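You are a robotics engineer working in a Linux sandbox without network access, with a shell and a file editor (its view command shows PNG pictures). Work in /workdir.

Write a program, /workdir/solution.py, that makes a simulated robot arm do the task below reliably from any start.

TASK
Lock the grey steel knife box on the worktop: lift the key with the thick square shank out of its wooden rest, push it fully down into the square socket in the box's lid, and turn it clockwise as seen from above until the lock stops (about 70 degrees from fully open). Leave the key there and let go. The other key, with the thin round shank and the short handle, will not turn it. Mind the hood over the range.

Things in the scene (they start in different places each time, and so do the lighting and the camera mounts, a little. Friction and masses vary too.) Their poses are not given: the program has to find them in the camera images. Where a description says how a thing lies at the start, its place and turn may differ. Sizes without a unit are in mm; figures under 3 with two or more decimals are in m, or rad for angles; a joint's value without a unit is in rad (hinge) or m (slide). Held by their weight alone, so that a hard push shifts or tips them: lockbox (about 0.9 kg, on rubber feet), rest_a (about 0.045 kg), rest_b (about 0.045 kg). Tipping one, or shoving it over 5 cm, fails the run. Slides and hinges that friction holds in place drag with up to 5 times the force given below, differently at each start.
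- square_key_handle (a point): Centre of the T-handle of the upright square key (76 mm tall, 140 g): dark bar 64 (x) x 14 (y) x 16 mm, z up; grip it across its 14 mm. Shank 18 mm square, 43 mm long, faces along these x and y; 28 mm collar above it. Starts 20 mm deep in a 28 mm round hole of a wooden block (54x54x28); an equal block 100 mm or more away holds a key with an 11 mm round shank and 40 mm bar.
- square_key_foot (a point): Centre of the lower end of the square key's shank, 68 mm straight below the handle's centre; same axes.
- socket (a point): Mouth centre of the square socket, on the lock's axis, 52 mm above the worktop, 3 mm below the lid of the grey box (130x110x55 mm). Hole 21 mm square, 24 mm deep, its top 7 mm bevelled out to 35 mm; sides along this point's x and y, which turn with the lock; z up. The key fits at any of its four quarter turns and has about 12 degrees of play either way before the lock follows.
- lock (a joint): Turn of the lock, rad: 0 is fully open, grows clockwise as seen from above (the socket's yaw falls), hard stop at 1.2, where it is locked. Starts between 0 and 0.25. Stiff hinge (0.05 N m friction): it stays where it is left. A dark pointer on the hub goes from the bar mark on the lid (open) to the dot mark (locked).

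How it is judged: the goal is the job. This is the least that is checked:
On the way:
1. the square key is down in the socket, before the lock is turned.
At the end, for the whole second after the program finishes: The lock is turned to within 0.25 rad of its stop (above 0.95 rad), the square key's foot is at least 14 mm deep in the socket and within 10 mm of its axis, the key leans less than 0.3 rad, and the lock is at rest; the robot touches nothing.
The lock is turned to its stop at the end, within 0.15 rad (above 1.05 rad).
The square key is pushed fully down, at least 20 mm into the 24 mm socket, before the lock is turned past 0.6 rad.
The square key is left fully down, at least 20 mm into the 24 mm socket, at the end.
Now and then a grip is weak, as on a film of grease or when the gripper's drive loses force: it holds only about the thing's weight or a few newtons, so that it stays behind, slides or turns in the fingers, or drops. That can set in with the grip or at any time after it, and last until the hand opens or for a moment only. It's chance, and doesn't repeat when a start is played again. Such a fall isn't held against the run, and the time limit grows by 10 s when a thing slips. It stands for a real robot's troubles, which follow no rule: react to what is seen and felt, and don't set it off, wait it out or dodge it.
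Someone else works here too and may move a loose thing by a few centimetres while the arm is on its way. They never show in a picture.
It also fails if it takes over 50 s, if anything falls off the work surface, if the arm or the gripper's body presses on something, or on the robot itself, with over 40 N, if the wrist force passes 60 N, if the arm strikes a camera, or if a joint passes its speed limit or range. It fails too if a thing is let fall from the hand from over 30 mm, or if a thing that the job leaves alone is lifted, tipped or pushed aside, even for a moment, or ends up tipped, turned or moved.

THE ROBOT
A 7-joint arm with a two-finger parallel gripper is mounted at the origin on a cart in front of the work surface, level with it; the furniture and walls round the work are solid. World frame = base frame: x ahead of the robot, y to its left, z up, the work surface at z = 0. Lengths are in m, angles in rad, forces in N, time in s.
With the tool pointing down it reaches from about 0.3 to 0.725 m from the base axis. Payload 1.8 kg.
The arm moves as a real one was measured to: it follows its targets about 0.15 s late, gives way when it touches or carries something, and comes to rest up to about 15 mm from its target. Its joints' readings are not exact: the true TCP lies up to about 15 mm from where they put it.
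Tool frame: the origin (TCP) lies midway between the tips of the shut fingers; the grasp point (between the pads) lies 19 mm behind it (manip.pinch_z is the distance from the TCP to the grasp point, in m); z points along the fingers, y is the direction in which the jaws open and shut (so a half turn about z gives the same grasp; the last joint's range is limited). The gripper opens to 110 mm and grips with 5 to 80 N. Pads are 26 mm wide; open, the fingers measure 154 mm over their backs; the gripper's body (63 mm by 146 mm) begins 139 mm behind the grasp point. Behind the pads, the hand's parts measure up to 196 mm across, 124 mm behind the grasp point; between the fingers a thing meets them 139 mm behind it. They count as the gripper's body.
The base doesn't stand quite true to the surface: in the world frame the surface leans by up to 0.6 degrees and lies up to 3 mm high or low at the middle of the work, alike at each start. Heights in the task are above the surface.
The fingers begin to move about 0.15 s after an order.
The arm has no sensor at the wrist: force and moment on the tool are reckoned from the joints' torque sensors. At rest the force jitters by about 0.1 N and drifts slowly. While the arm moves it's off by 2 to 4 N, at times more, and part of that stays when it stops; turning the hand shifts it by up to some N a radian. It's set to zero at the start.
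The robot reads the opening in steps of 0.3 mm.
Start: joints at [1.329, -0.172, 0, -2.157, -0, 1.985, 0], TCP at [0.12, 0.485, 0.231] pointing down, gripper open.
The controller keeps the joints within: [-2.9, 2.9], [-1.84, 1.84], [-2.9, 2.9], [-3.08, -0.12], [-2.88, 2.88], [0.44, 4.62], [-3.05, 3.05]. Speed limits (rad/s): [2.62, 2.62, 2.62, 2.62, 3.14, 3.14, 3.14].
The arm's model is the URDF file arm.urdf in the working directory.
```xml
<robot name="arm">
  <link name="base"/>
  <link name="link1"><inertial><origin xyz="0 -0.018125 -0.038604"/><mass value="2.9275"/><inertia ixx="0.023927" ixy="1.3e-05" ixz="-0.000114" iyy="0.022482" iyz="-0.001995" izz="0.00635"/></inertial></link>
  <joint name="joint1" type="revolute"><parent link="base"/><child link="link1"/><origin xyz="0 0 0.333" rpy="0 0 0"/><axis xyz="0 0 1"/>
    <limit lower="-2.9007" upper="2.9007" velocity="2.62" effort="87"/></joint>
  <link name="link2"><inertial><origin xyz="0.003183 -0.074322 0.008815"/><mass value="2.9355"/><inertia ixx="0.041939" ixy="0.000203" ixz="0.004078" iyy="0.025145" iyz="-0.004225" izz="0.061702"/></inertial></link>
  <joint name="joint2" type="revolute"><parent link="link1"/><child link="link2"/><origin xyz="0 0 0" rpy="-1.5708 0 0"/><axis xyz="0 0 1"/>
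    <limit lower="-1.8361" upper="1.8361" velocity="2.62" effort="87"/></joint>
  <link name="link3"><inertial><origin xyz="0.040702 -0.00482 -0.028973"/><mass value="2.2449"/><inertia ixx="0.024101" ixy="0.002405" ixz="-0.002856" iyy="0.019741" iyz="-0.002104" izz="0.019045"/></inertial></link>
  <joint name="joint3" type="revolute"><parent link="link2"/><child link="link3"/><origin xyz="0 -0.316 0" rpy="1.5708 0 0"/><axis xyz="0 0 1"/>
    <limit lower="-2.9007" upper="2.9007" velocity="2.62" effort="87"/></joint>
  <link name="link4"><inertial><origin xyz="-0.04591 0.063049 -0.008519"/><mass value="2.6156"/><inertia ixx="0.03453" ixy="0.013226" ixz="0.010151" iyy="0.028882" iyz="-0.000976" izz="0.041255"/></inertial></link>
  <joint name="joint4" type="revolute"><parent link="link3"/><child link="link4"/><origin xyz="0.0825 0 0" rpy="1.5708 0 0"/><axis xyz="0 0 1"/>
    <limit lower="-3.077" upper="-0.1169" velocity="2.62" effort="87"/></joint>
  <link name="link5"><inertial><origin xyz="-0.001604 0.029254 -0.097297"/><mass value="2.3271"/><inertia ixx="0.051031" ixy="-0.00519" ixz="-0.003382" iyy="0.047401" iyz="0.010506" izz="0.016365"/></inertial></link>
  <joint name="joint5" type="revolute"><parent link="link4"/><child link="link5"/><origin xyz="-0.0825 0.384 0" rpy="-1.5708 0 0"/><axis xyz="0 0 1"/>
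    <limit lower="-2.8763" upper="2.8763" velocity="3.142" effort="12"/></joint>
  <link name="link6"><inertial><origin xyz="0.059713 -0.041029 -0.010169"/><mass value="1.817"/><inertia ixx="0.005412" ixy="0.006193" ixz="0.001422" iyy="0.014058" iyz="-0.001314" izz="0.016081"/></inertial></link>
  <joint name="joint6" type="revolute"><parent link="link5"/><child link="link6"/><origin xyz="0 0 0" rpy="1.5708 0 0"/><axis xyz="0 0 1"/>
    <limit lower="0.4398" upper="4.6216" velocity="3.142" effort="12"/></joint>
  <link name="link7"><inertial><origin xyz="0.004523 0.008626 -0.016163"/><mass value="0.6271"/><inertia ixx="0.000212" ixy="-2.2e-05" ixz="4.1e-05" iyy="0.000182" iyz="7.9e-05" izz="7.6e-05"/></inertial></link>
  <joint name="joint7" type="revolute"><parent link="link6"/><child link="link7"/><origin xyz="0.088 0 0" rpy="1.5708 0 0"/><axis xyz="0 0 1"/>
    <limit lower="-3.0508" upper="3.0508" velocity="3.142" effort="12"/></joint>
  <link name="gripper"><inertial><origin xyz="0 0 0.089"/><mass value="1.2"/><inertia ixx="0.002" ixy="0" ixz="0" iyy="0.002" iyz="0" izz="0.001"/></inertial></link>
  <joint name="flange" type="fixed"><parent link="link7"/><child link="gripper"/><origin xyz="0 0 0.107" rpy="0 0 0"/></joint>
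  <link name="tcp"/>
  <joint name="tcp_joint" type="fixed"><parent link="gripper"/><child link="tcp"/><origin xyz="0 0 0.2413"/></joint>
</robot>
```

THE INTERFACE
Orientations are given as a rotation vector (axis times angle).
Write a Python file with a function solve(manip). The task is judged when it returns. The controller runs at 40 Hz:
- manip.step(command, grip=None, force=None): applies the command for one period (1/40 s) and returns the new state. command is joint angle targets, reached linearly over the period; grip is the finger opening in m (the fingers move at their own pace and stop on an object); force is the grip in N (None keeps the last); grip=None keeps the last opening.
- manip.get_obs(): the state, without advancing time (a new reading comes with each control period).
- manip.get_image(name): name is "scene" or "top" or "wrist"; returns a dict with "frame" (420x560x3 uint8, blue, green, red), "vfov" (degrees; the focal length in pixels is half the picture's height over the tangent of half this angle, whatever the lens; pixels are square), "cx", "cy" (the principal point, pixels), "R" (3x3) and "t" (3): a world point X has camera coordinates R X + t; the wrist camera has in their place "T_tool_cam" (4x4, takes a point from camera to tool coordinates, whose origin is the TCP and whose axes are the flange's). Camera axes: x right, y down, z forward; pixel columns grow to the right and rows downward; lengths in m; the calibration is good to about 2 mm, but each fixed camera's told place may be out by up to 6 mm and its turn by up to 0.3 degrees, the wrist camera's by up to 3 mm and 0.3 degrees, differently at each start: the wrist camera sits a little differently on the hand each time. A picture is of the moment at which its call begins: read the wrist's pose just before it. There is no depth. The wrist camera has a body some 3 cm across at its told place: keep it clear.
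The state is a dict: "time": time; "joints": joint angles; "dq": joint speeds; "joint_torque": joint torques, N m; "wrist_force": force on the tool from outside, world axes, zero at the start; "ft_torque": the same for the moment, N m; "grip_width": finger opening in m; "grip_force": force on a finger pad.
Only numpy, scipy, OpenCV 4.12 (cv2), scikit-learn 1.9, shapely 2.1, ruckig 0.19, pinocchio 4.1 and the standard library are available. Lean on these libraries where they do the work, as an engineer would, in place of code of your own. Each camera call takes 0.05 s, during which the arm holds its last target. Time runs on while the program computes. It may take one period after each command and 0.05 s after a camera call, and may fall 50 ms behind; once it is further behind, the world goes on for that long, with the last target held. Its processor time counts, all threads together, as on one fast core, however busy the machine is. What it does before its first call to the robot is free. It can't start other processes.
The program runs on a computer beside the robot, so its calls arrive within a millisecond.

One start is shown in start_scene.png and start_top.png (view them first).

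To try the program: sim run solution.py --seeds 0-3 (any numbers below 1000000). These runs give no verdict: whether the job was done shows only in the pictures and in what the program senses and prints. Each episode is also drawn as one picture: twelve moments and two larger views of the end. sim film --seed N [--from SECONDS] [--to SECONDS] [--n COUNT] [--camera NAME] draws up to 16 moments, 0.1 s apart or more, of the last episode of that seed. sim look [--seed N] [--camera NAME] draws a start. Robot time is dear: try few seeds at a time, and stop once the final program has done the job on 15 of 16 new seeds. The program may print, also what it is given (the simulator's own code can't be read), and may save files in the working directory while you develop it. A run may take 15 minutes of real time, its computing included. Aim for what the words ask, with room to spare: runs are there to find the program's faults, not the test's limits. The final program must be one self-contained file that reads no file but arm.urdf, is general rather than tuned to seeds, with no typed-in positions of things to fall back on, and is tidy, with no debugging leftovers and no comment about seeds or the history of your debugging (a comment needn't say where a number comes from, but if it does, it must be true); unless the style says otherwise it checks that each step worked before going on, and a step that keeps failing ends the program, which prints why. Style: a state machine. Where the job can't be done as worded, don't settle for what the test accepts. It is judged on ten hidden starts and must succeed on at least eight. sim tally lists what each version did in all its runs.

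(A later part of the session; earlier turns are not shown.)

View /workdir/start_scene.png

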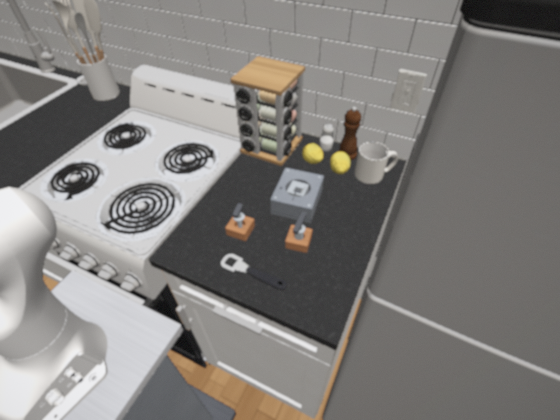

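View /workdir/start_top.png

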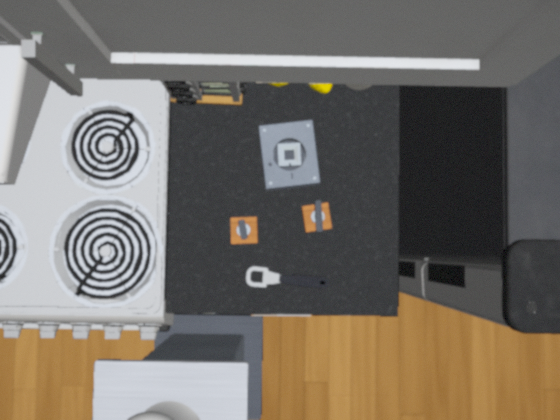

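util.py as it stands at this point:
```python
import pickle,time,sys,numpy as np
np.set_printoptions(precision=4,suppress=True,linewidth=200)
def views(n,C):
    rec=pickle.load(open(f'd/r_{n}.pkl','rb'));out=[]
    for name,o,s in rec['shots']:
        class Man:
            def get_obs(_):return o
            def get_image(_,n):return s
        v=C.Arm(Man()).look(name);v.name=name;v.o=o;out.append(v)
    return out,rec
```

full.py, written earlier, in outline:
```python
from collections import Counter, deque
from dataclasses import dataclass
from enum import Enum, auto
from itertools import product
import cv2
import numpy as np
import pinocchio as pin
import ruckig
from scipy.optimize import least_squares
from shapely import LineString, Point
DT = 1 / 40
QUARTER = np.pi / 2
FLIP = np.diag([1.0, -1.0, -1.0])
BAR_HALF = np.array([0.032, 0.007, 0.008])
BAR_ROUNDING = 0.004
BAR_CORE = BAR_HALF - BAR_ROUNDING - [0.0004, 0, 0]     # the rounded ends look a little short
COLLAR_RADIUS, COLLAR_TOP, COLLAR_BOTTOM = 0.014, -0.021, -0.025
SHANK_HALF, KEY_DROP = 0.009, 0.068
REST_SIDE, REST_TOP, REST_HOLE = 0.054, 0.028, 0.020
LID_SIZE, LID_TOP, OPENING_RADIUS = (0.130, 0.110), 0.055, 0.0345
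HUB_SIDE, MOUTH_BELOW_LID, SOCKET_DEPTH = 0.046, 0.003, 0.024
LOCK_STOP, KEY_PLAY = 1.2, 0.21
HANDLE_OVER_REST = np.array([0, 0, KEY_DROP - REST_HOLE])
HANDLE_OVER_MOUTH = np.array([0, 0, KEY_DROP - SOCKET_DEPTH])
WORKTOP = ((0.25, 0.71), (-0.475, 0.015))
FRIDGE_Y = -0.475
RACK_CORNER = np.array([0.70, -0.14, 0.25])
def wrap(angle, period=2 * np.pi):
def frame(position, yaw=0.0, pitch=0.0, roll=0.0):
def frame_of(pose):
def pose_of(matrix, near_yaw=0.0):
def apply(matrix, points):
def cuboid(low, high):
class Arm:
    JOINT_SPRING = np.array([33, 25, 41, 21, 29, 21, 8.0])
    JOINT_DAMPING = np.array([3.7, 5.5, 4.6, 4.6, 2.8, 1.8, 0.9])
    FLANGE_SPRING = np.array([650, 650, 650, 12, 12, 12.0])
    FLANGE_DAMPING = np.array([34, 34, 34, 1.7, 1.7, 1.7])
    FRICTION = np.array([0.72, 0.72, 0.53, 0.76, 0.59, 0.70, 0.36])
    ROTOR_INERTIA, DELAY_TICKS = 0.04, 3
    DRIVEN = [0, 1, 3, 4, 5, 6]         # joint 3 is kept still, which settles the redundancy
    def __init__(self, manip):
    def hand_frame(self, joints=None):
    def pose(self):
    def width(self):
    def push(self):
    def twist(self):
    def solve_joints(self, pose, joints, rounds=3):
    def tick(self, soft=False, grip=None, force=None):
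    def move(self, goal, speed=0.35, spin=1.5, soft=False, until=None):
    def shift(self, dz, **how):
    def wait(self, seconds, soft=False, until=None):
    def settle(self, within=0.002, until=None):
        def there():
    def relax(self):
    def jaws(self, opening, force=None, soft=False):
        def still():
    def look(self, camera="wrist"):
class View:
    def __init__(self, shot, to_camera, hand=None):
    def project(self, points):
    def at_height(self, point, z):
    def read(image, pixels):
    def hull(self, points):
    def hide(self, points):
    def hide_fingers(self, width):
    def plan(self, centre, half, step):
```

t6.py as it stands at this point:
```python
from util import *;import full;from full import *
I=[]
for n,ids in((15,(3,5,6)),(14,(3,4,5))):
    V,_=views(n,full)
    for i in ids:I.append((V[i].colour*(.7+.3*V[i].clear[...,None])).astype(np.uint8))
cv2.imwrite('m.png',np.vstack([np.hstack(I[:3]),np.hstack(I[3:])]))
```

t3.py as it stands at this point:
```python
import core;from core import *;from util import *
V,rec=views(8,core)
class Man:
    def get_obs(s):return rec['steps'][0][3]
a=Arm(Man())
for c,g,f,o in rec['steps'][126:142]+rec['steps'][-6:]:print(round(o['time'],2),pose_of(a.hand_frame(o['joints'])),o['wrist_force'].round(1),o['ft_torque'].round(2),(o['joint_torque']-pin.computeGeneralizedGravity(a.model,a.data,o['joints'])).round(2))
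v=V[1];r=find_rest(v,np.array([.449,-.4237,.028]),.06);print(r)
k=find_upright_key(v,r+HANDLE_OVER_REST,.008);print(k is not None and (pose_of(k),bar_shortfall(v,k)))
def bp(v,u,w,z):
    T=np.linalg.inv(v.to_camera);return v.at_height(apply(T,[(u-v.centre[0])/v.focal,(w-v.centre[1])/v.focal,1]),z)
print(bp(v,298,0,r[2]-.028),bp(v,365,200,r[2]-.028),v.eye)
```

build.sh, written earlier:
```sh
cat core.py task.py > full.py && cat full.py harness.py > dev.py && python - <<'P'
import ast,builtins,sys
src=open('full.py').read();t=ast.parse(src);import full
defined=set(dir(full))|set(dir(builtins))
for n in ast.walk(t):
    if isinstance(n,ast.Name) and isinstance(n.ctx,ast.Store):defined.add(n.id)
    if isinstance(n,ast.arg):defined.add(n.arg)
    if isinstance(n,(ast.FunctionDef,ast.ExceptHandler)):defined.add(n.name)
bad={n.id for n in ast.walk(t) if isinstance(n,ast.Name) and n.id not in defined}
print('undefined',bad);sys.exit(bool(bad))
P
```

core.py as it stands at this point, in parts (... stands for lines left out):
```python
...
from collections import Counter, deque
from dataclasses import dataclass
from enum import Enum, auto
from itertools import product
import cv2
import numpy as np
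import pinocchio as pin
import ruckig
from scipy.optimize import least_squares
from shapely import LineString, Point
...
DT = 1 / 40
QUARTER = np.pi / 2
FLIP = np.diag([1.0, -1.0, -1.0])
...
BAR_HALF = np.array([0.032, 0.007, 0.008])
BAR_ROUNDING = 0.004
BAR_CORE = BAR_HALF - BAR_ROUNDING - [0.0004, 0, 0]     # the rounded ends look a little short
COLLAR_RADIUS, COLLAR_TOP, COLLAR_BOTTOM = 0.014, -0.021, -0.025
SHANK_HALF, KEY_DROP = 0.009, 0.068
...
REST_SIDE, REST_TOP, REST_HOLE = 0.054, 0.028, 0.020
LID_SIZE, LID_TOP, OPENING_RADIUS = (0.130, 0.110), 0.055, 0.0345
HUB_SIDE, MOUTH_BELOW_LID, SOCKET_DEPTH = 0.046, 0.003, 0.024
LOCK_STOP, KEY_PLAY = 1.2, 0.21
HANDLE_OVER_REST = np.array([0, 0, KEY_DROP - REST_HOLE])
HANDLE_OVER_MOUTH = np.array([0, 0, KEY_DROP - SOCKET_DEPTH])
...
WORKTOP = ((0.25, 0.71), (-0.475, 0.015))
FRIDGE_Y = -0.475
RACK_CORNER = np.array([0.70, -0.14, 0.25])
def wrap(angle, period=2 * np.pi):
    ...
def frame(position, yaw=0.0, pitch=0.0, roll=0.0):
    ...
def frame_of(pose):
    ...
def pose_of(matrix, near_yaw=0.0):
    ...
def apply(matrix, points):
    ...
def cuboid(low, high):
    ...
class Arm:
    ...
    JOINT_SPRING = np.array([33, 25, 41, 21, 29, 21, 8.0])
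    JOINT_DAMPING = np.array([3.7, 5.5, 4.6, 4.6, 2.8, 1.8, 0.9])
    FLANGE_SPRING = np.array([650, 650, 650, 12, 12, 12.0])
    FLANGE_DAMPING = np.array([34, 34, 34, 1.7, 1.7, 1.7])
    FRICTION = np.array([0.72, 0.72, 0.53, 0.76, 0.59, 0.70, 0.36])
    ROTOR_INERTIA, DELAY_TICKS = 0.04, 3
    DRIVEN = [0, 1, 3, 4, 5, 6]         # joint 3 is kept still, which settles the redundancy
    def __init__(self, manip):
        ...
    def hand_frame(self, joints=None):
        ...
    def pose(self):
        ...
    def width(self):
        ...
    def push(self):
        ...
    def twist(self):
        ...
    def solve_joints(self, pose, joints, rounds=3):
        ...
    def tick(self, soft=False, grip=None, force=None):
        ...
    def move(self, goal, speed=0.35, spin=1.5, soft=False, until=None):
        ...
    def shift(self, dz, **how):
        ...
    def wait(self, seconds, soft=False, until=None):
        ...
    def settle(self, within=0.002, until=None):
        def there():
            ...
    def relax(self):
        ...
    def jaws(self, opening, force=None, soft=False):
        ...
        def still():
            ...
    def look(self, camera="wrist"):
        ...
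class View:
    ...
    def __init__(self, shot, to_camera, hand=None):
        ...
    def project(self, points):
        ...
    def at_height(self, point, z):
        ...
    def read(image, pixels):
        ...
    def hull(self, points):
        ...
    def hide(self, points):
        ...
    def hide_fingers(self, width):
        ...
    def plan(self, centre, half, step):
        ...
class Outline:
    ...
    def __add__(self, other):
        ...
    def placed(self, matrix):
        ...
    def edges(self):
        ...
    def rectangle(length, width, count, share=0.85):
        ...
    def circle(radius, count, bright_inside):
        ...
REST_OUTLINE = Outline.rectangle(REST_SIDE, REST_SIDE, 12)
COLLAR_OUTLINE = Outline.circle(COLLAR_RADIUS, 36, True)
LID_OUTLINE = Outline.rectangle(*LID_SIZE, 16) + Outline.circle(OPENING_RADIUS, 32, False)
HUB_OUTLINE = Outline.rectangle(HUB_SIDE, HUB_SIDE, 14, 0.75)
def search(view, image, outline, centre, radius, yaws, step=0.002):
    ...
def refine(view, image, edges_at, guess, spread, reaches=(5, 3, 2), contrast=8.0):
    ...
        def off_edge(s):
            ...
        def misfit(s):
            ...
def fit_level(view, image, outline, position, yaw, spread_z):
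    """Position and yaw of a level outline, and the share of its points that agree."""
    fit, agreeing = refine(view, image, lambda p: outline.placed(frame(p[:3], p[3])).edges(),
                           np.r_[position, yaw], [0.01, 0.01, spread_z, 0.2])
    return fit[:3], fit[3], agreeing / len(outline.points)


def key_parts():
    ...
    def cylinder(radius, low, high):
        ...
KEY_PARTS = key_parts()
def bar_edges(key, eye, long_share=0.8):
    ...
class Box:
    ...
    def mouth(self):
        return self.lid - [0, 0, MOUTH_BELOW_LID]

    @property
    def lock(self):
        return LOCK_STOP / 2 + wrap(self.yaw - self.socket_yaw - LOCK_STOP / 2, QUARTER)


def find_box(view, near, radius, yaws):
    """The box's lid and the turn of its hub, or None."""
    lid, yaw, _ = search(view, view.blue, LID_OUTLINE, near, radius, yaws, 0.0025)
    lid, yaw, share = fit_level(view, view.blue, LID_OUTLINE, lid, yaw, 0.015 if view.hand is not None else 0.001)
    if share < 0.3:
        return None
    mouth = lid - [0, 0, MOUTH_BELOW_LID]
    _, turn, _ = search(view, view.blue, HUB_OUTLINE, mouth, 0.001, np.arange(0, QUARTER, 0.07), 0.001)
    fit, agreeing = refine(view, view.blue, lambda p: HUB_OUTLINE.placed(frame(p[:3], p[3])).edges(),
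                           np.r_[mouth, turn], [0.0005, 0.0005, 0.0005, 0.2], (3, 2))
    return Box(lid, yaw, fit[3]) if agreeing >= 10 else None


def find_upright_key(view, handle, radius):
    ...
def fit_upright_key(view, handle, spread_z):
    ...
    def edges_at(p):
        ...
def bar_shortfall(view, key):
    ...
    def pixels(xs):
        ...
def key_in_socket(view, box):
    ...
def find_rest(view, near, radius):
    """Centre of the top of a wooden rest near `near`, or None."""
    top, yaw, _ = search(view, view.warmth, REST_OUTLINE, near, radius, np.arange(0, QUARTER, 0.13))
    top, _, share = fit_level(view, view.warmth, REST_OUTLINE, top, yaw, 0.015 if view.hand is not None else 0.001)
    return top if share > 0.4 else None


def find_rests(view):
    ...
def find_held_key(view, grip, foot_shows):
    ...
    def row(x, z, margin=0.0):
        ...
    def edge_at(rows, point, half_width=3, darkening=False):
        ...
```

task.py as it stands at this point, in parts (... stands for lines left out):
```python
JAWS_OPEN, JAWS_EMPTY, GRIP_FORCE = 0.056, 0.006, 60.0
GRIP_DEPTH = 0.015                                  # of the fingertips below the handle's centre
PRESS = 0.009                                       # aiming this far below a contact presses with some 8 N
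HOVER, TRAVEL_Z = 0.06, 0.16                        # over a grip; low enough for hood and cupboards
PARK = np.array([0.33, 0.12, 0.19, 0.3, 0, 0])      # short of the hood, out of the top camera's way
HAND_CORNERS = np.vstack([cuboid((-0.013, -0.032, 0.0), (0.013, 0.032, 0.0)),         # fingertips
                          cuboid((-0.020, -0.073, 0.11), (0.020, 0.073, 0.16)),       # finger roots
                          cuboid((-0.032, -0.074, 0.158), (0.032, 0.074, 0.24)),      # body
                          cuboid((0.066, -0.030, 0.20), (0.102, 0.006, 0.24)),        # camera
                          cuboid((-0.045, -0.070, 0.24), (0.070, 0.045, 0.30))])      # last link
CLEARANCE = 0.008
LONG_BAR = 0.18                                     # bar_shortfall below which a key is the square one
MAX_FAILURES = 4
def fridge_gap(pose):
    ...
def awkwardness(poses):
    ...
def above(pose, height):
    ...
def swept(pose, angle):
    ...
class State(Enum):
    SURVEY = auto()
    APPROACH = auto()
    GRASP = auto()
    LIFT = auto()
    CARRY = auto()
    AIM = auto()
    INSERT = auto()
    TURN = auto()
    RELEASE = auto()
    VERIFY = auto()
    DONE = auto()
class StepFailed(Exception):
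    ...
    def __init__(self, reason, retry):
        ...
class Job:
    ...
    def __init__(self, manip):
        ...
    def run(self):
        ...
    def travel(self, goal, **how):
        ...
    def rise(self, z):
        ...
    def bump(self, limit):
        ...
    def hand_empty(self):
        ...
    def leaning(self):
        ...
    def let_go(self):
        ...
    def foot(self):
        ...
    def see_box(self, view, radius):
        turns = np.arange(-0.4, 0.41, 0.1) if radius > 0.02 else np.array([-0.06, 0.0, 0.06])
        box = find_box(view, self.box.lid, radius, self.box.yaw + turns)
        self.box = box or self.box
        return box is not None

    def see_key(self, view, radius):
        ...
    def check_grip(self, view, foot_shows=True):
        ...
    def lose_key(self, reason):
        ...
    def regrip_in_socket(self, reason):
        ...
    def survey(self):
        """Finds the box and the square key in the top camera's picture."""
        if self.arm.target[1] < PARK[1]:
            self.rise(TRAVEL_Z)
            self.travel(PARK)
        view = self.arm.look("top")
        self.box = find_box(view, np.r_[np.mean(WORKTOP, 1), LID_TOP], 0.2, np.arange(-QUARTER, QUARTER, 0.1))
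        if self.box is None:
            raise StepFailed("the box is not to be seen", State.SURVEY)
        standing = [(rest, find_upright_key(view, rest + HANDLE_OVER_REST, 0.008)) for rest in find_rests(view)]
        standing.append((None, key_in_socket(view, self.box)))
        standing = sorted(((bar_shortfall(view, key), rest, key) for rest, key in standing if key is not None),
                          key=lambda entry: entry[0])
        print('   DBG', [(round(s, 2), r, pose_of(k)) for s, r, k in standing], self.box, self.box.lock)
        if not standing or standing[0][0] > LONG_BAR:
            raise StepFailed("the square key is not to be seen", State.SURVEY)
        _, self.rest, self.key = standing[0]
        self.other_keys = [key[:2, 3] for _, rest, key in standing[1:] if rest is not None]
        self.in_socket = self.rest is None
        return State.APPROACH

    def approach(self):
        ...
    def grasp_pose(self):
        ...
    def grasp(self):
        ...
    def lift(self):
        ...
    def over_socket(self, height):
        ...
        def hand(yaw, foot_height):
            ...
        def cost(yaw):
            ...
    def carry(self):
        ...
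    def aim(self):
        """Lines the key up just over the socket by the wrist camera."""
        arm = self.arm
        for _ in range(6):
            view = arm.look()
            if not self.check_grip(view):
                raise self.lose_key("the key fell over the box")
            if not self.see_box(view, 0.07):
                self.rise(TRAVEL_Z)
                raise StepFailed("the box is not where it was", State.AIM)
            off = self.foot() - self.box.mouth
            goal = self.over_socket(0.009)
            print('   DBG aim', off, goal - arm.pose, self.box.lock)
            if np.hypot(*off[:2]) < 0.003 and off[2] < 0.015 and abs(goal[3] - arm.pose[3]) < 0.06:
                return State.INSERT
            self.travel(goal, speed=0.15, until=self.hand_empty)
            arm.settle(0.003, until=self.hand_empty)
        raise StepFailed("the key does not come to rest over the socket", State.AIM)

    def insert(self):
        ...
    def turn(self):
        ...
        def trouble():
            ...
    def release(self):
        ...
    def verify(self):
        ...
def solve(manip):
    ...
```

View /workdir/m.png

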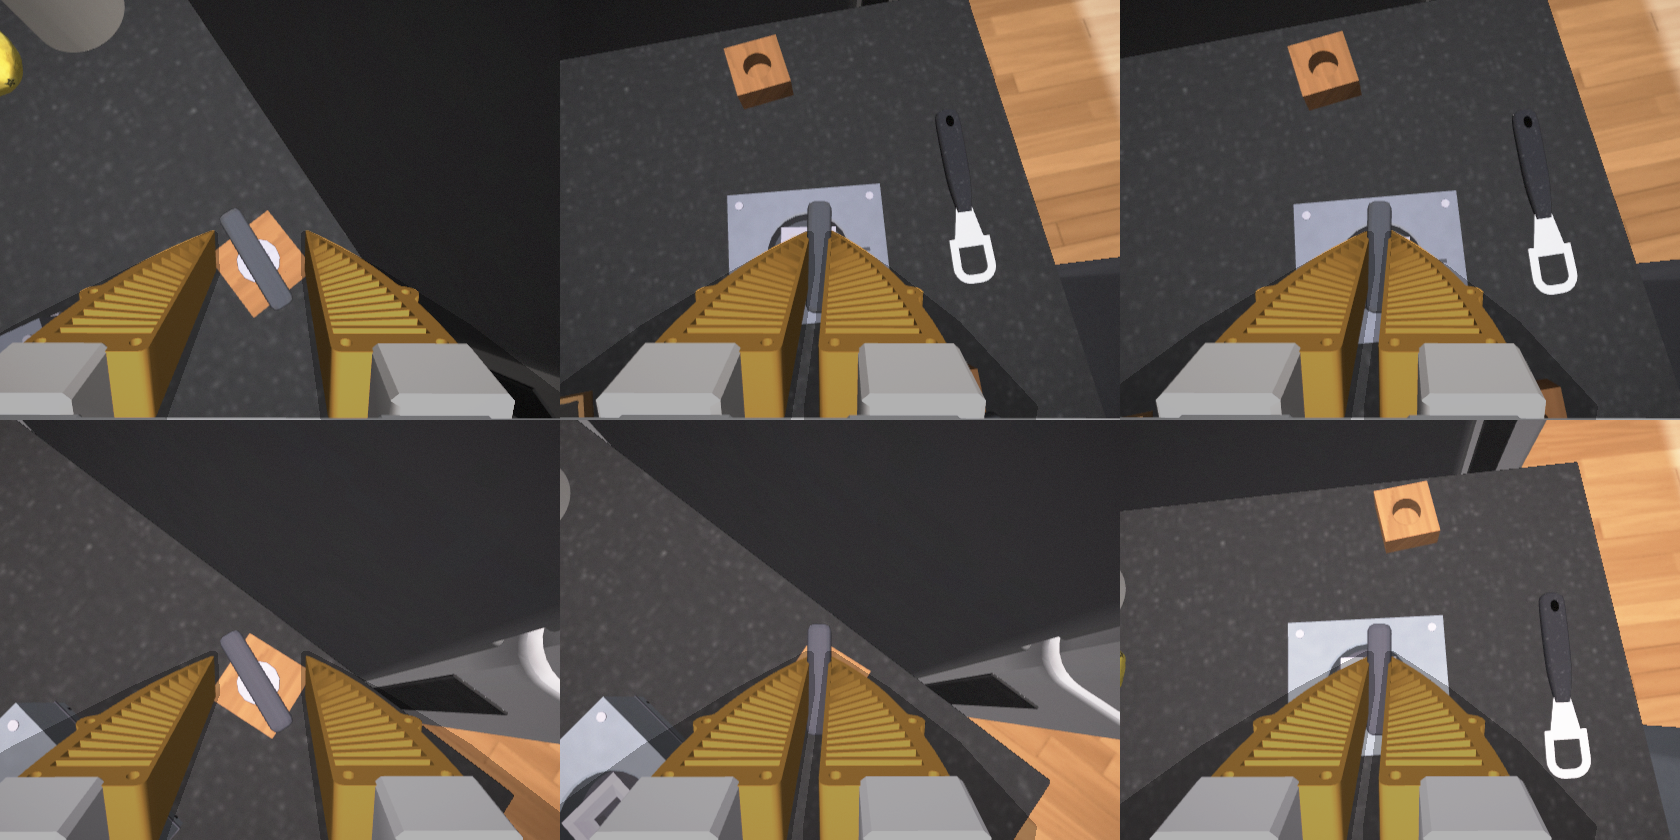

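```bash
cd /workdir; python - <<'E'
s=open('core.py').read()
s=s.replace('''    """Position and yaw of a level outline, and the share of its points that agree."""''','''    """Position and yaw of a level outline, and whether enough of it agrees with the picture."""''')
s=s.replace('''    return fit[:3], fit[3], agreeing / len(outline.points)''','''    showing = view.read(view.clear, view.project(outline.placed(frame(fit[:3], fit[3])).points)).sum()
    return fit[:3], fit[3], agreeing >= max(18, 0.5 * showing)''')
s=s.replace('''def find_box(view, near, radius, yaws):
    """The box's lid and the turn of its hub, or None."""''','''def find_box(view, near, radius, yaws, lock=None):
    """The box's lid and the turn of its hub, or None. A given `lock` stands in for a hidden hub."""''')
s=s.replace("lid, yaw, share = ","lid, yaw, agrees = ").replace('''    if share < 0.3:
        return None
''','''    if not agrees:
        return None
    if lock is not None:
        return Box(lid, yaw, yaw - lock)
''').replace("top, _, share =","top, _, agrees =").replace("if share > 0.4 else","if agrees else")
open('core.py','w').write(s)
s=open('task.py').read()
s=s.replace("        box = find_box(view, self.box.lid, radius, self.box.yaw + turns)","        hub_hidden = self.grip is not None and self.leaning()\n        box = find_box(view, self.box.lid, radius, self.box.yaw + turns, self.box.lock if hub_hidden else None)")
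s=s.replace('''                self.rise(TRAVEL_Z)
                raise StepFailed("the box''','''                self.rise(TRAVEL_Z)
                self.travel(np.r_[apply(frame(arm.target[:3], arm.target[3]), [-0.025, 0, 0]), arm.target[3:]])
                arm.wait(0.15)
                raise StepFailed("the box''')
open('task.py','w').write(s)
E
cat > t6.py <<'E'
from util import *;import full;from full import *
for n,ids,c in((15,(5,6,7),(.49,-.225,.062)),(14,(5,6),(.505,-.27,.062))):
    V,_=views(n,full)
    for i in ids:print(find_box(V[i],np.array(c),.07,np.arange(-.5,.3,.1),0.05))
E
bash build.sh && python t6.py && sim run dev.py --seeds 5-8 > o.txt; grep -vE "DBG (\[|grasp)" o.txt| cut -c1-200
```

```text
undefined set()
Box(lid=array([ 0.4884, -0.2187,  0.0633]), yaw=np.float64(-0.1246001359554417), socket_yaw=np.float64(-0.17460013595544172))
Box(lid=array([ 0.4882, -0.2186,  0.0629]), yaw=np.float64(-0.1250325782677873), socket_yaw=np.float64(-0.1750325782677873))
Box(lid=array([ 0.4878, -0.2197,  0.0631]), yaw=np.float64(-0.12555168044337148), socket_yaw=np.float64(-0.1755516804433715))
Box(lid=array([ 0.5092, -0.2655,  0.0657]), yaw=np.float64(-0.06733849324930638), socket_yaw=np.float64(-0.11733849324930638))
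Box(lid=array([ 0.5089, -0.266 ,  0.0657]), yaw=np.float64(-0.06862208601866729), socket_yaw=np.float64(-0.11862208601866729))
seed 5: ran (23.12 s, 0.27 s of it while the program computed)
  peaks (forces smoothed over 0.04 s; joint_speed as a share of its limit): {'wrist_N': 10.2, 'joint_speed': 0.8}
  printed:
      0.0 s  SURVEY done
      3.8 s  APPROACH done
      7.0 s  GRASP done
       DBG grip [0.0025 0.     0.002  0.     0.     0.    ] 0.011781999999999999 59.999377622107204
      7.6 s  LIFT done
      9.6 s  CARRY done
       DBG grip [0.0015 0.     0.002  0.     0.     0.    ] 0.011781999999999999 59.99938239167477
       DBG aim [-0.0094  0.013   0.0241] [ 0.0092 -0.0139 -0.0152  0.0173  0.0166  0.0012] 0.06566533296733146
       DBG grip [0.0015 0.     0.002  0.     0.     0.    ] 0.011781999999999999 59.9993765540421
       DBG aim [-0.001  -0.0008  0.0063] [ 0.001   0.0005  0.0027  0.0091  0.0057 -0.0014] 0.06566533296733146
     10.1 s  AIM done
       DBG grip [0.0015 0.     0.002  0.     0.     0.    ] 0.011781999999999999 60.00873765638062
       DBG insert 0.02409952022206646 10.077320537035426 [ 0.0015 -0.0008 -0.0241] -0.008550586707763305
     12.2 s  INSERT done
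     16.7 s  GRASP done
       DBG grip [0.0005 0.     0.001  0.     0.     0.    ] 0.011508 59.99349741904098
       DBG insert 0.023335073177464208 10.47231830026777 [-0.0003 -0.0013 -0.0233] -0.008863916497394486
     17.4 s  INSERT done
       DBG turn 1.3458502967536075 1.184387817130295 -0.12233561255507379 [ 0.4871 -0.2172  0.0596] [ 5.2893 -1.5796 -4.4123] 0.011508 -0.24927866913207902
       DBG turn 0.030612182869704893 1.2009483300535955 -0.12198394275952548 [ 0.4871 -0.2172  0.0597] [ 6.7021 -1.3267 -3.6496] 0.011508 -0.41823397257932243
     19.9 s  TURN done
     21.7 s  RELEASE done
       DBG verify 0.00046712035784839123 Box(lid=array([ 0.4867, -0.2188,  0.0601]), yaw=np.float64(-0.12503642525747224), socket_yaw=np.float64(0.245665783217265))
     21.7 s  VERIFY done
    Locked: the lock stands at 1.20 rad with the key fully down.
    record 18
seed 6: ran (20.75 s, 0.25 s of it while the program computed)
  peaks (forces smoothed over 0.04 s; joint_speed as a share of its limit): {'wrist_N': 9.92, 'joint_speed': 0.8}
  printed:
      0.0 s  SURVEY done
      3.9 s  APPROACH done
      6.5 s  GRASP done
       DBG grip [0.0015 0.     0.001  0.     0.     0.    ] 0.011508 59.99572810847894
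      7.1 s  LIFT done
      8.8 s  CARRY done
       DBG grip [0.001 0.    0.001 0.    0.    0.   ] 0.011508 59.99563265912002
       DBG aim [-0.0108  0.004   0.0231] [ 0.0104 -0.0044 -0.0141  0.0183  0.0078  0.0084] 0.03148516930291467
       DBG grip [0.001 0.    0.001 0.    0.    0.   ] 0.011508 59.99572079090285
       DBG aim [-0.0022  0.0007  0.0066] [ 0.0021 -0.0006  0.0024  0.004  -0.002   0.0029] 0.03148516930291467
      9.2 s  AIM done
       DBG grip [0.001 0.    0.001 0.    0.    0.   ] 0.011508 60.00610408082139
       DBG insert 0.022825481988664034 12.017338171996354 [ 0.0012 -0.0005 -0.0228] -0.008985997530140177
     11.3 s  INSERT done
     14.2 s  GRASP done
       DBG grip [0.0005 0.     0.001  0.     0.     0.    ] 0.011508 60.00241652654836
       DBG insert 0.023842389721952115 9.293927882153975 [-0.0006 -0.001  -0.0238] -0.00885824254445794
     14.9 s  INSERT done
       DBG turn 1.3763731184249117 1.1617256377091918 -0.0646904853205438 [ 0.5069 -0.2675  0.0634] [ 0.8512  5.3593 -4.9026] 0.011508 0.71894367129602
       DBG turn 0.05327436229080816 1.1951052575282017 -0.0637532750704435 [ 0.5069 -0.2675  0.0634] [-0.6076  6.4788 -5.5127] 0.011508 1.1011530563772025
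     17.5 s  TURN done
     19.4 s  RELEASE done
       DBG verify -0.00015391351748716975 Box(lid=array([ 0.5068, -0.2691,  0.0641]), yaw=np.float64(-0.06484161642714946), socket_yaw=np.float64(0.3011273658208677))
     19.4 s  VERIFY done
    Locked: the lock stands at 1.20 rad with the key fully down.
    record 17
seed 7: ran (18.5 s, 0.2 s of it while the program computed)
  peaks (forces smoothed over 0.04 s; joint_speed as a share of its limit): {'wrist_N': 6.97, 'joint_speed': 0.79}
  printed:
      0.0 s  SURVEY done
      2.8 s  APPROACH done
      4.8 s  GRASP done
       DBG grip [ 0.     0.    -0.001  0.     0.02   0.   ] 0.011508 59.89613332441877
      5.4 s  LIFT done
      7.0 s  CARRY done
       DBG grip [0.0005 0.     0.001  0.     0.     0.    ] 0.011508 59.89579468576267
       DBG aim [-0.0042  0.0096  0.0203] [ 0.0037 -0.0095 -0.0113 -0.0007  0.0001 -0.0099] 0.048519264411049146
       DBG grip [ 0.002  0.     0.006  0.    -0.08   0.   ] 0.011508 59.895816649950575
       DBG aim [0.0004 0.0065 0.0119] [ 0.0003 -0.0028 -0.0023  0.0165  0.0803 -0.0028] 0.03129235631698746
       DBG grip [ 0.0035  0.      0.006   0.     -0.04    0.    ] 0.011508 59.89598010895861
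       DBG aim [-0.0019  0.0073  0.0116] [ 0.0016 -0.0056 -0.0021 -0.0123  0.0383 -0.0113] 0.044626412571813545
       DBG grip [0.0005 0.     0.001  0.     0.     0.    ] 0.011508 59.96503293279602
       DBG aim [0.0017 0.0062 0.0101] [-0.0016 -0.0058 -0.001   0.0091  0.0091  0.0001] 0.039005397854327106
       DBG grip [0.0005 0.     0.001  0.     0.     0.    ] 0.011508 59.989623764276985
       DBG aim [0.0032 0.0059 0.0099] [-0.0031 -0.0058 -0.0008 -0.0085  0.0023  0.0038] 0.042841432720270745
       DBG grip [0.0005 0.     0.001  0.     0.     0.    ] 0.011508 59.99203518259492
       DBG aim [0.0031 0.0059 0.0098] [-0.0031 -0.0058 -0.0008 -0.0093  0.0027  0.0038] 0.048565671616927264
     11.3 s  AIM failed: the key does not come to rest over the socket
       DBG grip [0.0005 0.     0.001  0.     0.     0.    ] 0.011508 59.99377233388259
       DBG aim [0.0032 0.0058 0.01  ] [-0.003  -0.0057 -0.0009  0.0011  0.0027  0.0038] 0.03988376110064473
       DBG grip [0.0005 0.     0.001  0.     0.     0.    ] 0.011508 59.991699837191845
       DBG aim [0.0031 0.0057 0.0098] [-0.003  -0.0056 -0.0008 -0.0054  0.0024  0.0037] 0.042865328592408214
       DBG grip [0.001 0.    0.002 0.    0.    0.   ] 0.011508 59.99400342725039
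       DBG aim [0.0031 0.0057 0.01  ] [-0.0029 -0.0056 -0.0009  0.0007  0.0022  0.0037] 0.03880816027169487
       DBG grip [0.001 0.    0.002 0.    0.    0.   ] 0.011508 59.995218716867385
       DBG aim [0.0029 0.0057 0.0099] [-0.0029 -0.0056 -0.0009 -0.0081  0.0021  0.0027] 0.04239578730231919
       DBG grip [0.001 0.    0.002 0.    0.    0.   ] 0.011508 59.99639076733729
       DBG aim [0.003  0.0057 0.0099] [-0.0029 -0.0056 -0.0009 -0.0051  0.0021  0.0027] 0.0422299971991692
       DBG grip [0.001 0.    0.002 0.    0.    0.   ] 0.011508 59.99715359190304
       DBG aim [0.003  0.0057 0.01  ] [-0.0029 -0.0056 -0.001  -0.0049  0.0021  0.0023] 0.041159816266536864
     13.3 s  AIM failed: the key does not come to rest over the socket
       DBG grip [0.0005 0.     0.     0.     0.     0.    ] 0.011508 59.9977328224486
       DBG aim [0.003  0.0056 0.0099] [-0.003  -0.0055 -0.0009 -0.0061  0.0021  0.0019] 0.042338706225421574
       DBG grip [0.001 0.    0.002 0.    0.    0.   ] 0.011508 59.998313413743745
       DBG aim [0.003  0.0056 0.01  ] [-0.0029 -0.0055 -0.001  -0.0029  0.0021  0.0017] 0.039600750371229565
       DBG grip [0.001 0.    0.002 0.    0.    0.   ] 0.011508 59.99815869014128
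       DBG aim [0.0029 0.0056 0.0101] [-0.0029 -0.0055 -0.001  -0.0055  0.0021  0.001 ] 0.0400614032437544
       DBG grip [0.001 0.    0.002 0.    0.    0.   ] 0.011508 59.99811164125276
       DBG aim [0.003  0.0056 0.01  ] [-0.003  -0.0055 -0.001  -0.0069  0.0021  0.0009] 0.04225218849348067
       DBG grip [0.001 0.    0.002 0.    0.    0.   ] 0.011508 59.99748688627733
       DBG aim [0.003  0.0055 0.01  ] [-0.003  -0.0054 -0.001  -0.0037  0.0021  0.0011] 0.041049685504442546
       DBG grip [0.001 0.    0.001 0.    0.    0.   ] 0.011508 59.99238402574065
       DBG aim [0.003  0.0053 0.01  ] [-0.003  -0.0053 -0.0009 -0.0079  0.002   0.0018] 0.04451815720792529
     15.2 s  AIM failed: the key does not come to rest over the socket
       DBG grip [0.0015 0.     0.003  0.     0.     0.    ] 0.011508 59.995153254203615
       DBG aim [0.003  0.0055 0.0099] [-0.003  -0.0054 -0.0009 -0.0027  0.002   0.0018] 0.04129204750142301
       DBG grip [0.001 0.    0.001 0.    0.    0.   ] 0.011508 59.99228153226795
       DBG aim [0.003  0.0054 0.0099] [-0.0029 -0.0053 -0.0009 -0.0037  0.0019  0.0023] 0.040069512337346125
       DBG grip [0.0005 0.     0.     0.     0.     0.    ] 0.011508 59.995003599251504
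       DBG aim [0.0029 0.0055 0.0099] [-0.0029 -0.0054 -0.0008 -0.0039  0.0019  0.0017] 0.03791099455162816
       DBG grip [0.001 0.    0.001 0.    0.    0.   ] 0.011508 59.994307362358086
       DBG aim [0.0029 0.0055 0.0099] [-0.0028 -0.0054 -0.0009 -0.0052  0.0019  0.0022] 0.03901019810431794
       DBG grip [0.0005 0.     0.     0.     0.     0.    ] 0.011508 59.99632528611983
       DBG aim [0.0028 0.0056 0.0098] [-0.0028 -0.0055 -0.0008 -0.0064  0.0019  0.0018] 0.04001812918796854
       DBG grip [0.001 0.    0.002 0.    0.    0.   ] 0.011508 59.99962598136335
       DBG aim [0.0029 0.0056 0.0097] [-0.0028 -0.0055 -0.0006 -0.003   0.0019  0.0017] 0.03774803793751713
     17.2 s  AIM failed: the key does not come to rest over the socket
    Giving up: AIM keeps failing (the key does not come to rest over the socket).
    record 19
seed 8: ran (15.93 s, 0.26 s of it while the program computed)
  peaks (forces smoothed over 0.04 s; joint_speed as a share of its limit): {'wrist_N': 11.61, 'joint_speed': 0.54}; upsets: ['lockbox was moved 16 mm at 2.8 s']
  printed:
      0.0 s  SURVEY done
      3.7 s  APPROACH done
      5.7 s  GRASP done
       DBG grip [0.0005 0.     0.001  0.     0.     0.    ] 0.011508 59.98427704398637
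      6.3 s  LIFT done
      7.8 s  CARRY done
       DBG grip [0.0005 0.     0.001  0.     0.     0.    ] 0.011508 59.98413929853996
       DBG aim [-0.0148 -0.0077  0.0247] [ 0.0146  0.0078 -0.0157  0.0007 -0.0021 -0.0013] 0.036424837546474076
       DBG grip [0.0005 0.     0.001  0.     0.     0.    ] 0.011508 59.98418341267097
       DBG aim [-0.0031  0.0015  0.0056] [ 0.0028 -0.0014  0.0034 -0.0064 -0.0051 -0.0029] 0.043131088975290166
       DBG grip [0.0005 0.     0.001  0.     0.     0.    ] 0.011508 59.984132729769044
       DBG aim [-0.0018 -0.0005  0.0071] [ 0.0017  0.0005  0.0019  0.022  -0.0027 -0.0013] 0.02299159998164413
      8.7 s  AIM done
       DBG grip [0.0005 0.     0.001  0.     0.     0.    ] 0.011508 60.00177777656063
       DBG insert 0.02273286527877371 10.064944005118328 [-0.0013 -0.0008 -0.0227] -0.008977876148060615
     10.1 s  INSERT done
       DBG turn 1.3663364521081105 1.1657467376952582 0.18134760029149685 [ 0.4964 -0.2218  0.0616] [11.2861  4.4592 -3.3165] 0.011508 0.04220978838511048
       DBG turn 0.04925326230474179 1.203420475644204 0.17838068370271026 [ 0.4963 -0.222   0.0618] [11.7153  3.6037 -3.3182] 0.011508 0.21033752847469778
     12.7 s  TURN done
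     14.5 s  RELEASE done
       DBG verify 0.00010268716966339853 Box(lid=array([ 0.4957, -0.2235,  0.0618]), yaw=np.float64(0.17425248786193992), socket_yaw=np.float64(0.5467167413143489))
     14.5 s  VERIFY done
    Locked: the lock stands at 1.20 rad with the key fully down.
    record 16
seed 5 drawn, picture: /workdir/pics/film_22_5.png
seed 6 drawn, picture: /workdir/pics/film_22_6.png
seed 7 drawn, picture: /workdir/pics/film_22_7.png
seed 8 drawn, picture: /workdir/pics/film_22_8.png
4 run
```

```bash
cd /workdir; cat > t3.py <<'E'
import full;from full import *;from util import *
V,rec=views(19,full)
class Man:
    def get_obs(s):return rec['steps'][0][3]
a=Arm(Man())
for c,g,f,o in rec['steps'][230:520:9]:print(round(o['time'],2),pose_of(a.hand_frame(o['joints'])),o['wrist_force'].round(1),(c-o['joints']).round(3),o['joints'][[2,4]],(o['joint_torque']-pin.computeGeneralizedGravity(a.model,a.data,o['joints'])).round(1))
cv2.imwrite('m.png',np.hstack([cv2.resize(v.colour[140:340,180:340].astype(np.uint8),None,fx=3,fy=3,interpolation=cv2.INTER_CUBIC) for v in V[3:7]]))
E
python t3.py
```

View /workdir/m.png

View /workdir/pics/film_22_7.png

```text
6.17 [ 0.4267 -0.0515  0.1347  0.9961  0.0036  0.0078] [-1.4  0.3 -2. ] [-0.033  0.114 -0.007  0.105  0.005  0.005 -0.093] [-0.0009 -0.    ] [-1.7  1.2 -1.8  3.4 -0.   1.4 -0.6]
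6.4 [ 0.4621 -0.0819  0.1365  1.0703 -0.0006  0.0004] [-3.   2.3 -0.2] [-0.086  0.258  0.015  0.299  0.006 -0.105 -0.239] [-0.004  0.   ] [-3.2  3.5 -2.7  3.6 -0.1 -0.2 -0.5]
6.62 [ 0.5417 -0.1538  0.1381  1.2469  0.0003 -0.0021] [ 1.9 -2.1 -1.1] [-0.049  0.17   0.018  0.25  -0.001 -0.131 -0.168] [-0.004  0.   ] [ 0.9 -2.4  1.5 -0.   0.1 -1.2 -0.4]
6.85 [ 0.5909 -0.2012  0.1331  1.3581  0.0001  0.0091] [ 1.5 -1.  -0.9] [-0.015 -0.     0.013  0.025 -0.001 -0.04  -0.035] [-0.004  0.   ] [ 0.9 -5.6  1.7  0.7 -0.1 -0.8 -0.4]
7.12 [ 0.5951 -0.2071  0.1321  1.369  -0.0001  0.0093] [-0.7 -0.9 -0.6] [-0.011 -0.032  0.01  -0.041 -0.     0.043  0.004] [-0.0039  0.    ] [-0.3 -3.6  0.7  0.   0.2  1.3  0.1]
7.35 [ 0.5961 -0.2112  0.1271  1.366   0.0005  0.0048] [0.7 1.2 0.9] [-0.025  0.023  0.017  0.015  0.003  0.035 -0.025] [-0.0039 -0.    ] [-2.3  1.8 -0.8  0.6 -0.3  1.  -0.6]
7.58 [ 0.5982 -0.2185  0.1168  1.3649  0.0005  0.0013] [-0.5  0.5  0.5] [-0.001 -0.011  0.004  0.006  0.    -0.024  0.   ] [-0.002  0.   ] [ 0.  -3.3  0.5  1.8 -0.1 -0.1 -0.1]
7.8 [ 0.599  -0.2175  0.1172  1.3666  0.      0.0004] [0.1 1.  0.5] [ 0.002 -0.011 -0.001  0.006  0.001 -0.028 -0.   ] [-0.0002 -0.    ] [-0.4 -2.5 -0.5  1.3 -0.2 -0.5 -0.1]
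8.03 [ 0.5986 -0.2174  0.1171  1.3666 -0.0002  0.0016] [0.3 0.4 0.3] [ 0.002 -0.011 -0.002  0.007  0.001 -0.031 -0.001] [-0.0002  0.    ] [-0.2 -2.9 -0.3  1.5 -0.1 -0.7 -0.1]
8.3 [ 0.5982 -0.2172  0.1171  1.3666 -0.0003  0.0029] [ 0.3 -0.4 -0.7] [ 0.013 -0.018 -0.006 -0.012 -0.026  0.003  0.033] [-0.0002 -0.    ] [ 0.4 -3.5  0.2  1.8  0.  -0.7 -0.1]
8.53 [ 0.5966 -0.2186  0.1154  1.3755  0.0382  0.0095] [ 0.5 -1.2  0.5] [ 0.027 -0.029 -0.011 -0.046 -0.09   0.052  0.074] [-0.0002 -0.0465] [ 2.  -2.2  1.  -1.2 -0.8  1.   0.5]
8.8 [ 0.5964 -0.2198  0.1124  1.3822  0.0818  0.0101] [-0.1  0.3 -0.1] [ 0.006 -0.023 -0.003 -0.033 -0.027  0.041  0.037] [-0.0005 -0.0988] [-0.6 -3.5 -0.1  0.3  0.5  1.3 -0.2]
9.03 [ 0.5977 -0.2193  0.1115  1.3704  0.101   0.0055] [-0.5  4.9  3.7] [ 0.004 -0.018 -0.008 -0.03  -0.045  0.045  0.041] [-0.0003 -0.1219] [-2.3  0.1 -2.7 -0.9 -1.9  1.3  0.5]
9.25 [ 0.5987 -0.2189  0.1112  1.367   0.1113  0.0028] [-0.8  5.6  2.3] [-0.016 -0.015  0.008 -0.03  -0.032  0.047  0.   ] [-0.0001 -0.1345] [-3.8 -1.3 -2.6 -0.3 -1.7  1.5 -0.2]
9.47 [ 0.5992 -0.2189  0.1111  1.3672  0.1112  0.0011] [-1.6  5.3  2.9] [-0.017 -0.015  0.009 -0.031 -0.035  0.048 -0.001] [ 0.0002 -0.1345] [-3.8 -1.2 -2.6 -0.2 -1.9  1.7 -0.2]
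9.7 [ 0.5995 -0.2189  0.111   1.3672  0.111  -0.    ] [-1.6  5.8  3.4] [-0.017 -0.015  0.009 -0.031 -0.038  0.047 -0.002] [ 0.0008 -0.1345] [-4.1 -1.  -2.9 -0.4 -2.   1.7 -0.3]
9.97 [ 0.6002 -0.2191  0.1109  1.3704  0.1114 -0.0021] [-1.5  6.6  4. ] [-0.017 -0.016  0.008 -0.032 -0.039  0.048 -0.014] [ 0.0013 -0.1352] [-4.6 -1.  -3.4 -0.7 -2.2  1.7 -0.5]
10.2 [ 0.6011 -0.2192  0.1108  1.3772  0.1118 -0.0045] [-0.9  6.7  3.9] [-0.016 -0.013  0.008 -0.02  -0.044  0.016  0.012] [ 0.002 -0.136] [-4.7 -0.8 -3.6 -0.5 -2.3  0.5 -0. ]
10.43 [ 0.6011 -0.2193  0.1108  1.3782  0.1128 -0.0044] [-0.8  7.1  3.7] [-0.017 -0.013  0.008 -0.019 -0.046  0.014  0.013] [ 0.0023 -0.1373] [-5.  -0.8 -3.9 -0.6 -2.4  0.4  0. ]
10.65 [ 0.6006 -0.221   0.1109  1.38    0.1168 -0.0039] [0.8 5.9 1.8] [-0.015 -0.013  0.008 -0.019 -0.04   0.012  0.013] [ 0.0024 -0.1422] [-4.6 -0.8 -3.6 -0.7 -2.2  0.2 -0. ]
10.93 [ 0.5999 -0.2229  0.1109  1.3781  0.1177 -0.0038] [2.3 7.5 3.8] [-0.018 -0.004  0.011 -0.003 -0.036 -0.003  0.019] [ 0.003  -0.1436] [-6.3  0.7 -5.  -0.6 -2.1 -0.4  0.1]
11.2 [ 0.5992 -0.2249  0.1109  1.3747  0.1173 -0.0038] [2.5 6.8 1.8] [-0.021 -0.004  0.008 -0.004 -0.037 -0.004  0.028] [ 0.0042 -0.1436] [-6.  -0.7 -5.  -0.5 -2.2 -0.3 -0. ]
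11.47 [ 0.5981 -0.2278  0.1109  1.37    0.1175 -0.0038] [3.8 3.6 1.6] [-0.021 -0.016  0.005 -0.028 -0.032  0.032 -0.02 ] [ 0.0042 -0.1438] [-3.3 -0.6 -3.1 -1.2 -2.  -0.8 -0. ]
11.75 [ 0.5973 -0.2307  0.1108  1.3734  0.1178 -0.0037] [3.6 3.5 3. ] [-0.005 -0.008 -0.003 -0.011 -0.034  0.002  0.006] [ 0.0043 -0.1442] [-3.1 -0.2 -3.  -1.7 -1.9 -0.8 -0.3]
11.97 [ 0.5964 -0.2329  0.1109  1.3697  0.1178 -0.0037] [3.7 3.6 1.8] [-0.005 -0.006 -0.003 -0.007 -0.032 -0.003 -0.001] [ 0.0043 -0.1442] [-2.9 -0.6 -2.4 -0.7 -1.9 -0.8 -0.6]
12.25 [ 0.5957 -0.2347  0.1109  1.3715  0.1179 -0.0032] [5.3 4.6 1.9] [-0.008 -0.008  0.001 -0.012 -0.031  0.007 -0.012] [ 0.0043 -0.1442] [-5.1 -0.9 -4.2 -2.1 -2.  -0.2 -0.7]
12.53 [ 0.5949 -0.2367  0.1109  1.3722  0.1179 -0.0027] [3.7 5.1 2.4] [-0.015 -0.005  0.003 -0.006 -0.033 -0.002  0.008] [ 0.0043 -0.1442] [-5.7 -0.4 -4.8 -1.  -1.9 -0.7 -0.2]
12.8 [ 0.5939 -0.2393  0.1109  1.3679  0.1179 -0.0027] [4.  5.7 2.8] [-0.019 -0.012  0.001 -0.02  -0.029  0.018 -0.018] [ 0.0043 -0.1442] [-4.7  0.  -4.9 -1.4 -2.2 -0.7 -0.3]
13.07 [ 0.5927 -0.2422  0.1109  1.366   0.1179 -0.0023] [2.4 5.9 3.4] [-0.011 -0.009 -0.002 -0.014 -0.031  0.01  -0.007] [ 0.0043 -0.1442] [-4.5  0.2 -4.7 -1.2 -2.2 -0.3 -0.2]
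13.3 [ 0.5915 -0.245   0.1109  1.3651  0.1179 -0.0019] [2.8 4.4 4.2] [-0.001 -0.009 -0.007 -0.014 -0.033  0.01   0.009] [ 0.0043 -0.1442] [-2.6  0.5 -2.5 -1.9 -2.  -0.2 -0.5]
13.57 [ 0.5907 -0.2471  0.1109  1.3628  0.1179 -0.0017] [2.8 4.4 3.6] [-0.004 -0.01  -0.004 -0.017 -0.033  0.013  0.004] [ 0.0043 -0.1442] [-4.2 -0.  -3.6 -2.  -2.   0.  -0.6]
13.85 [ 0.5899 -0.249   0.1109  1.3617  0.1179 -0.0016] [2.9 6.9 4.3] [-0.012 -0.015  0.001 -0.028 -0.031  0.032 -0.016] [ 0.0043 -0.1442] [-6.   0.  -5.1 -2.2 -2.   0.5 -0.6]
14.12 [ 0.5889 -0.2514  0.1109  1.3624  0.1179 -0.001 ] [2.2 4.8 1.9] [-0.019 -0.016  0.001 -0.032 -0.03   0.038 -0.017] [ 0.0043 -0.1442] [-4.9 -0.8 -4.3 -1.3 -1.9  0.4 -0.3]
```

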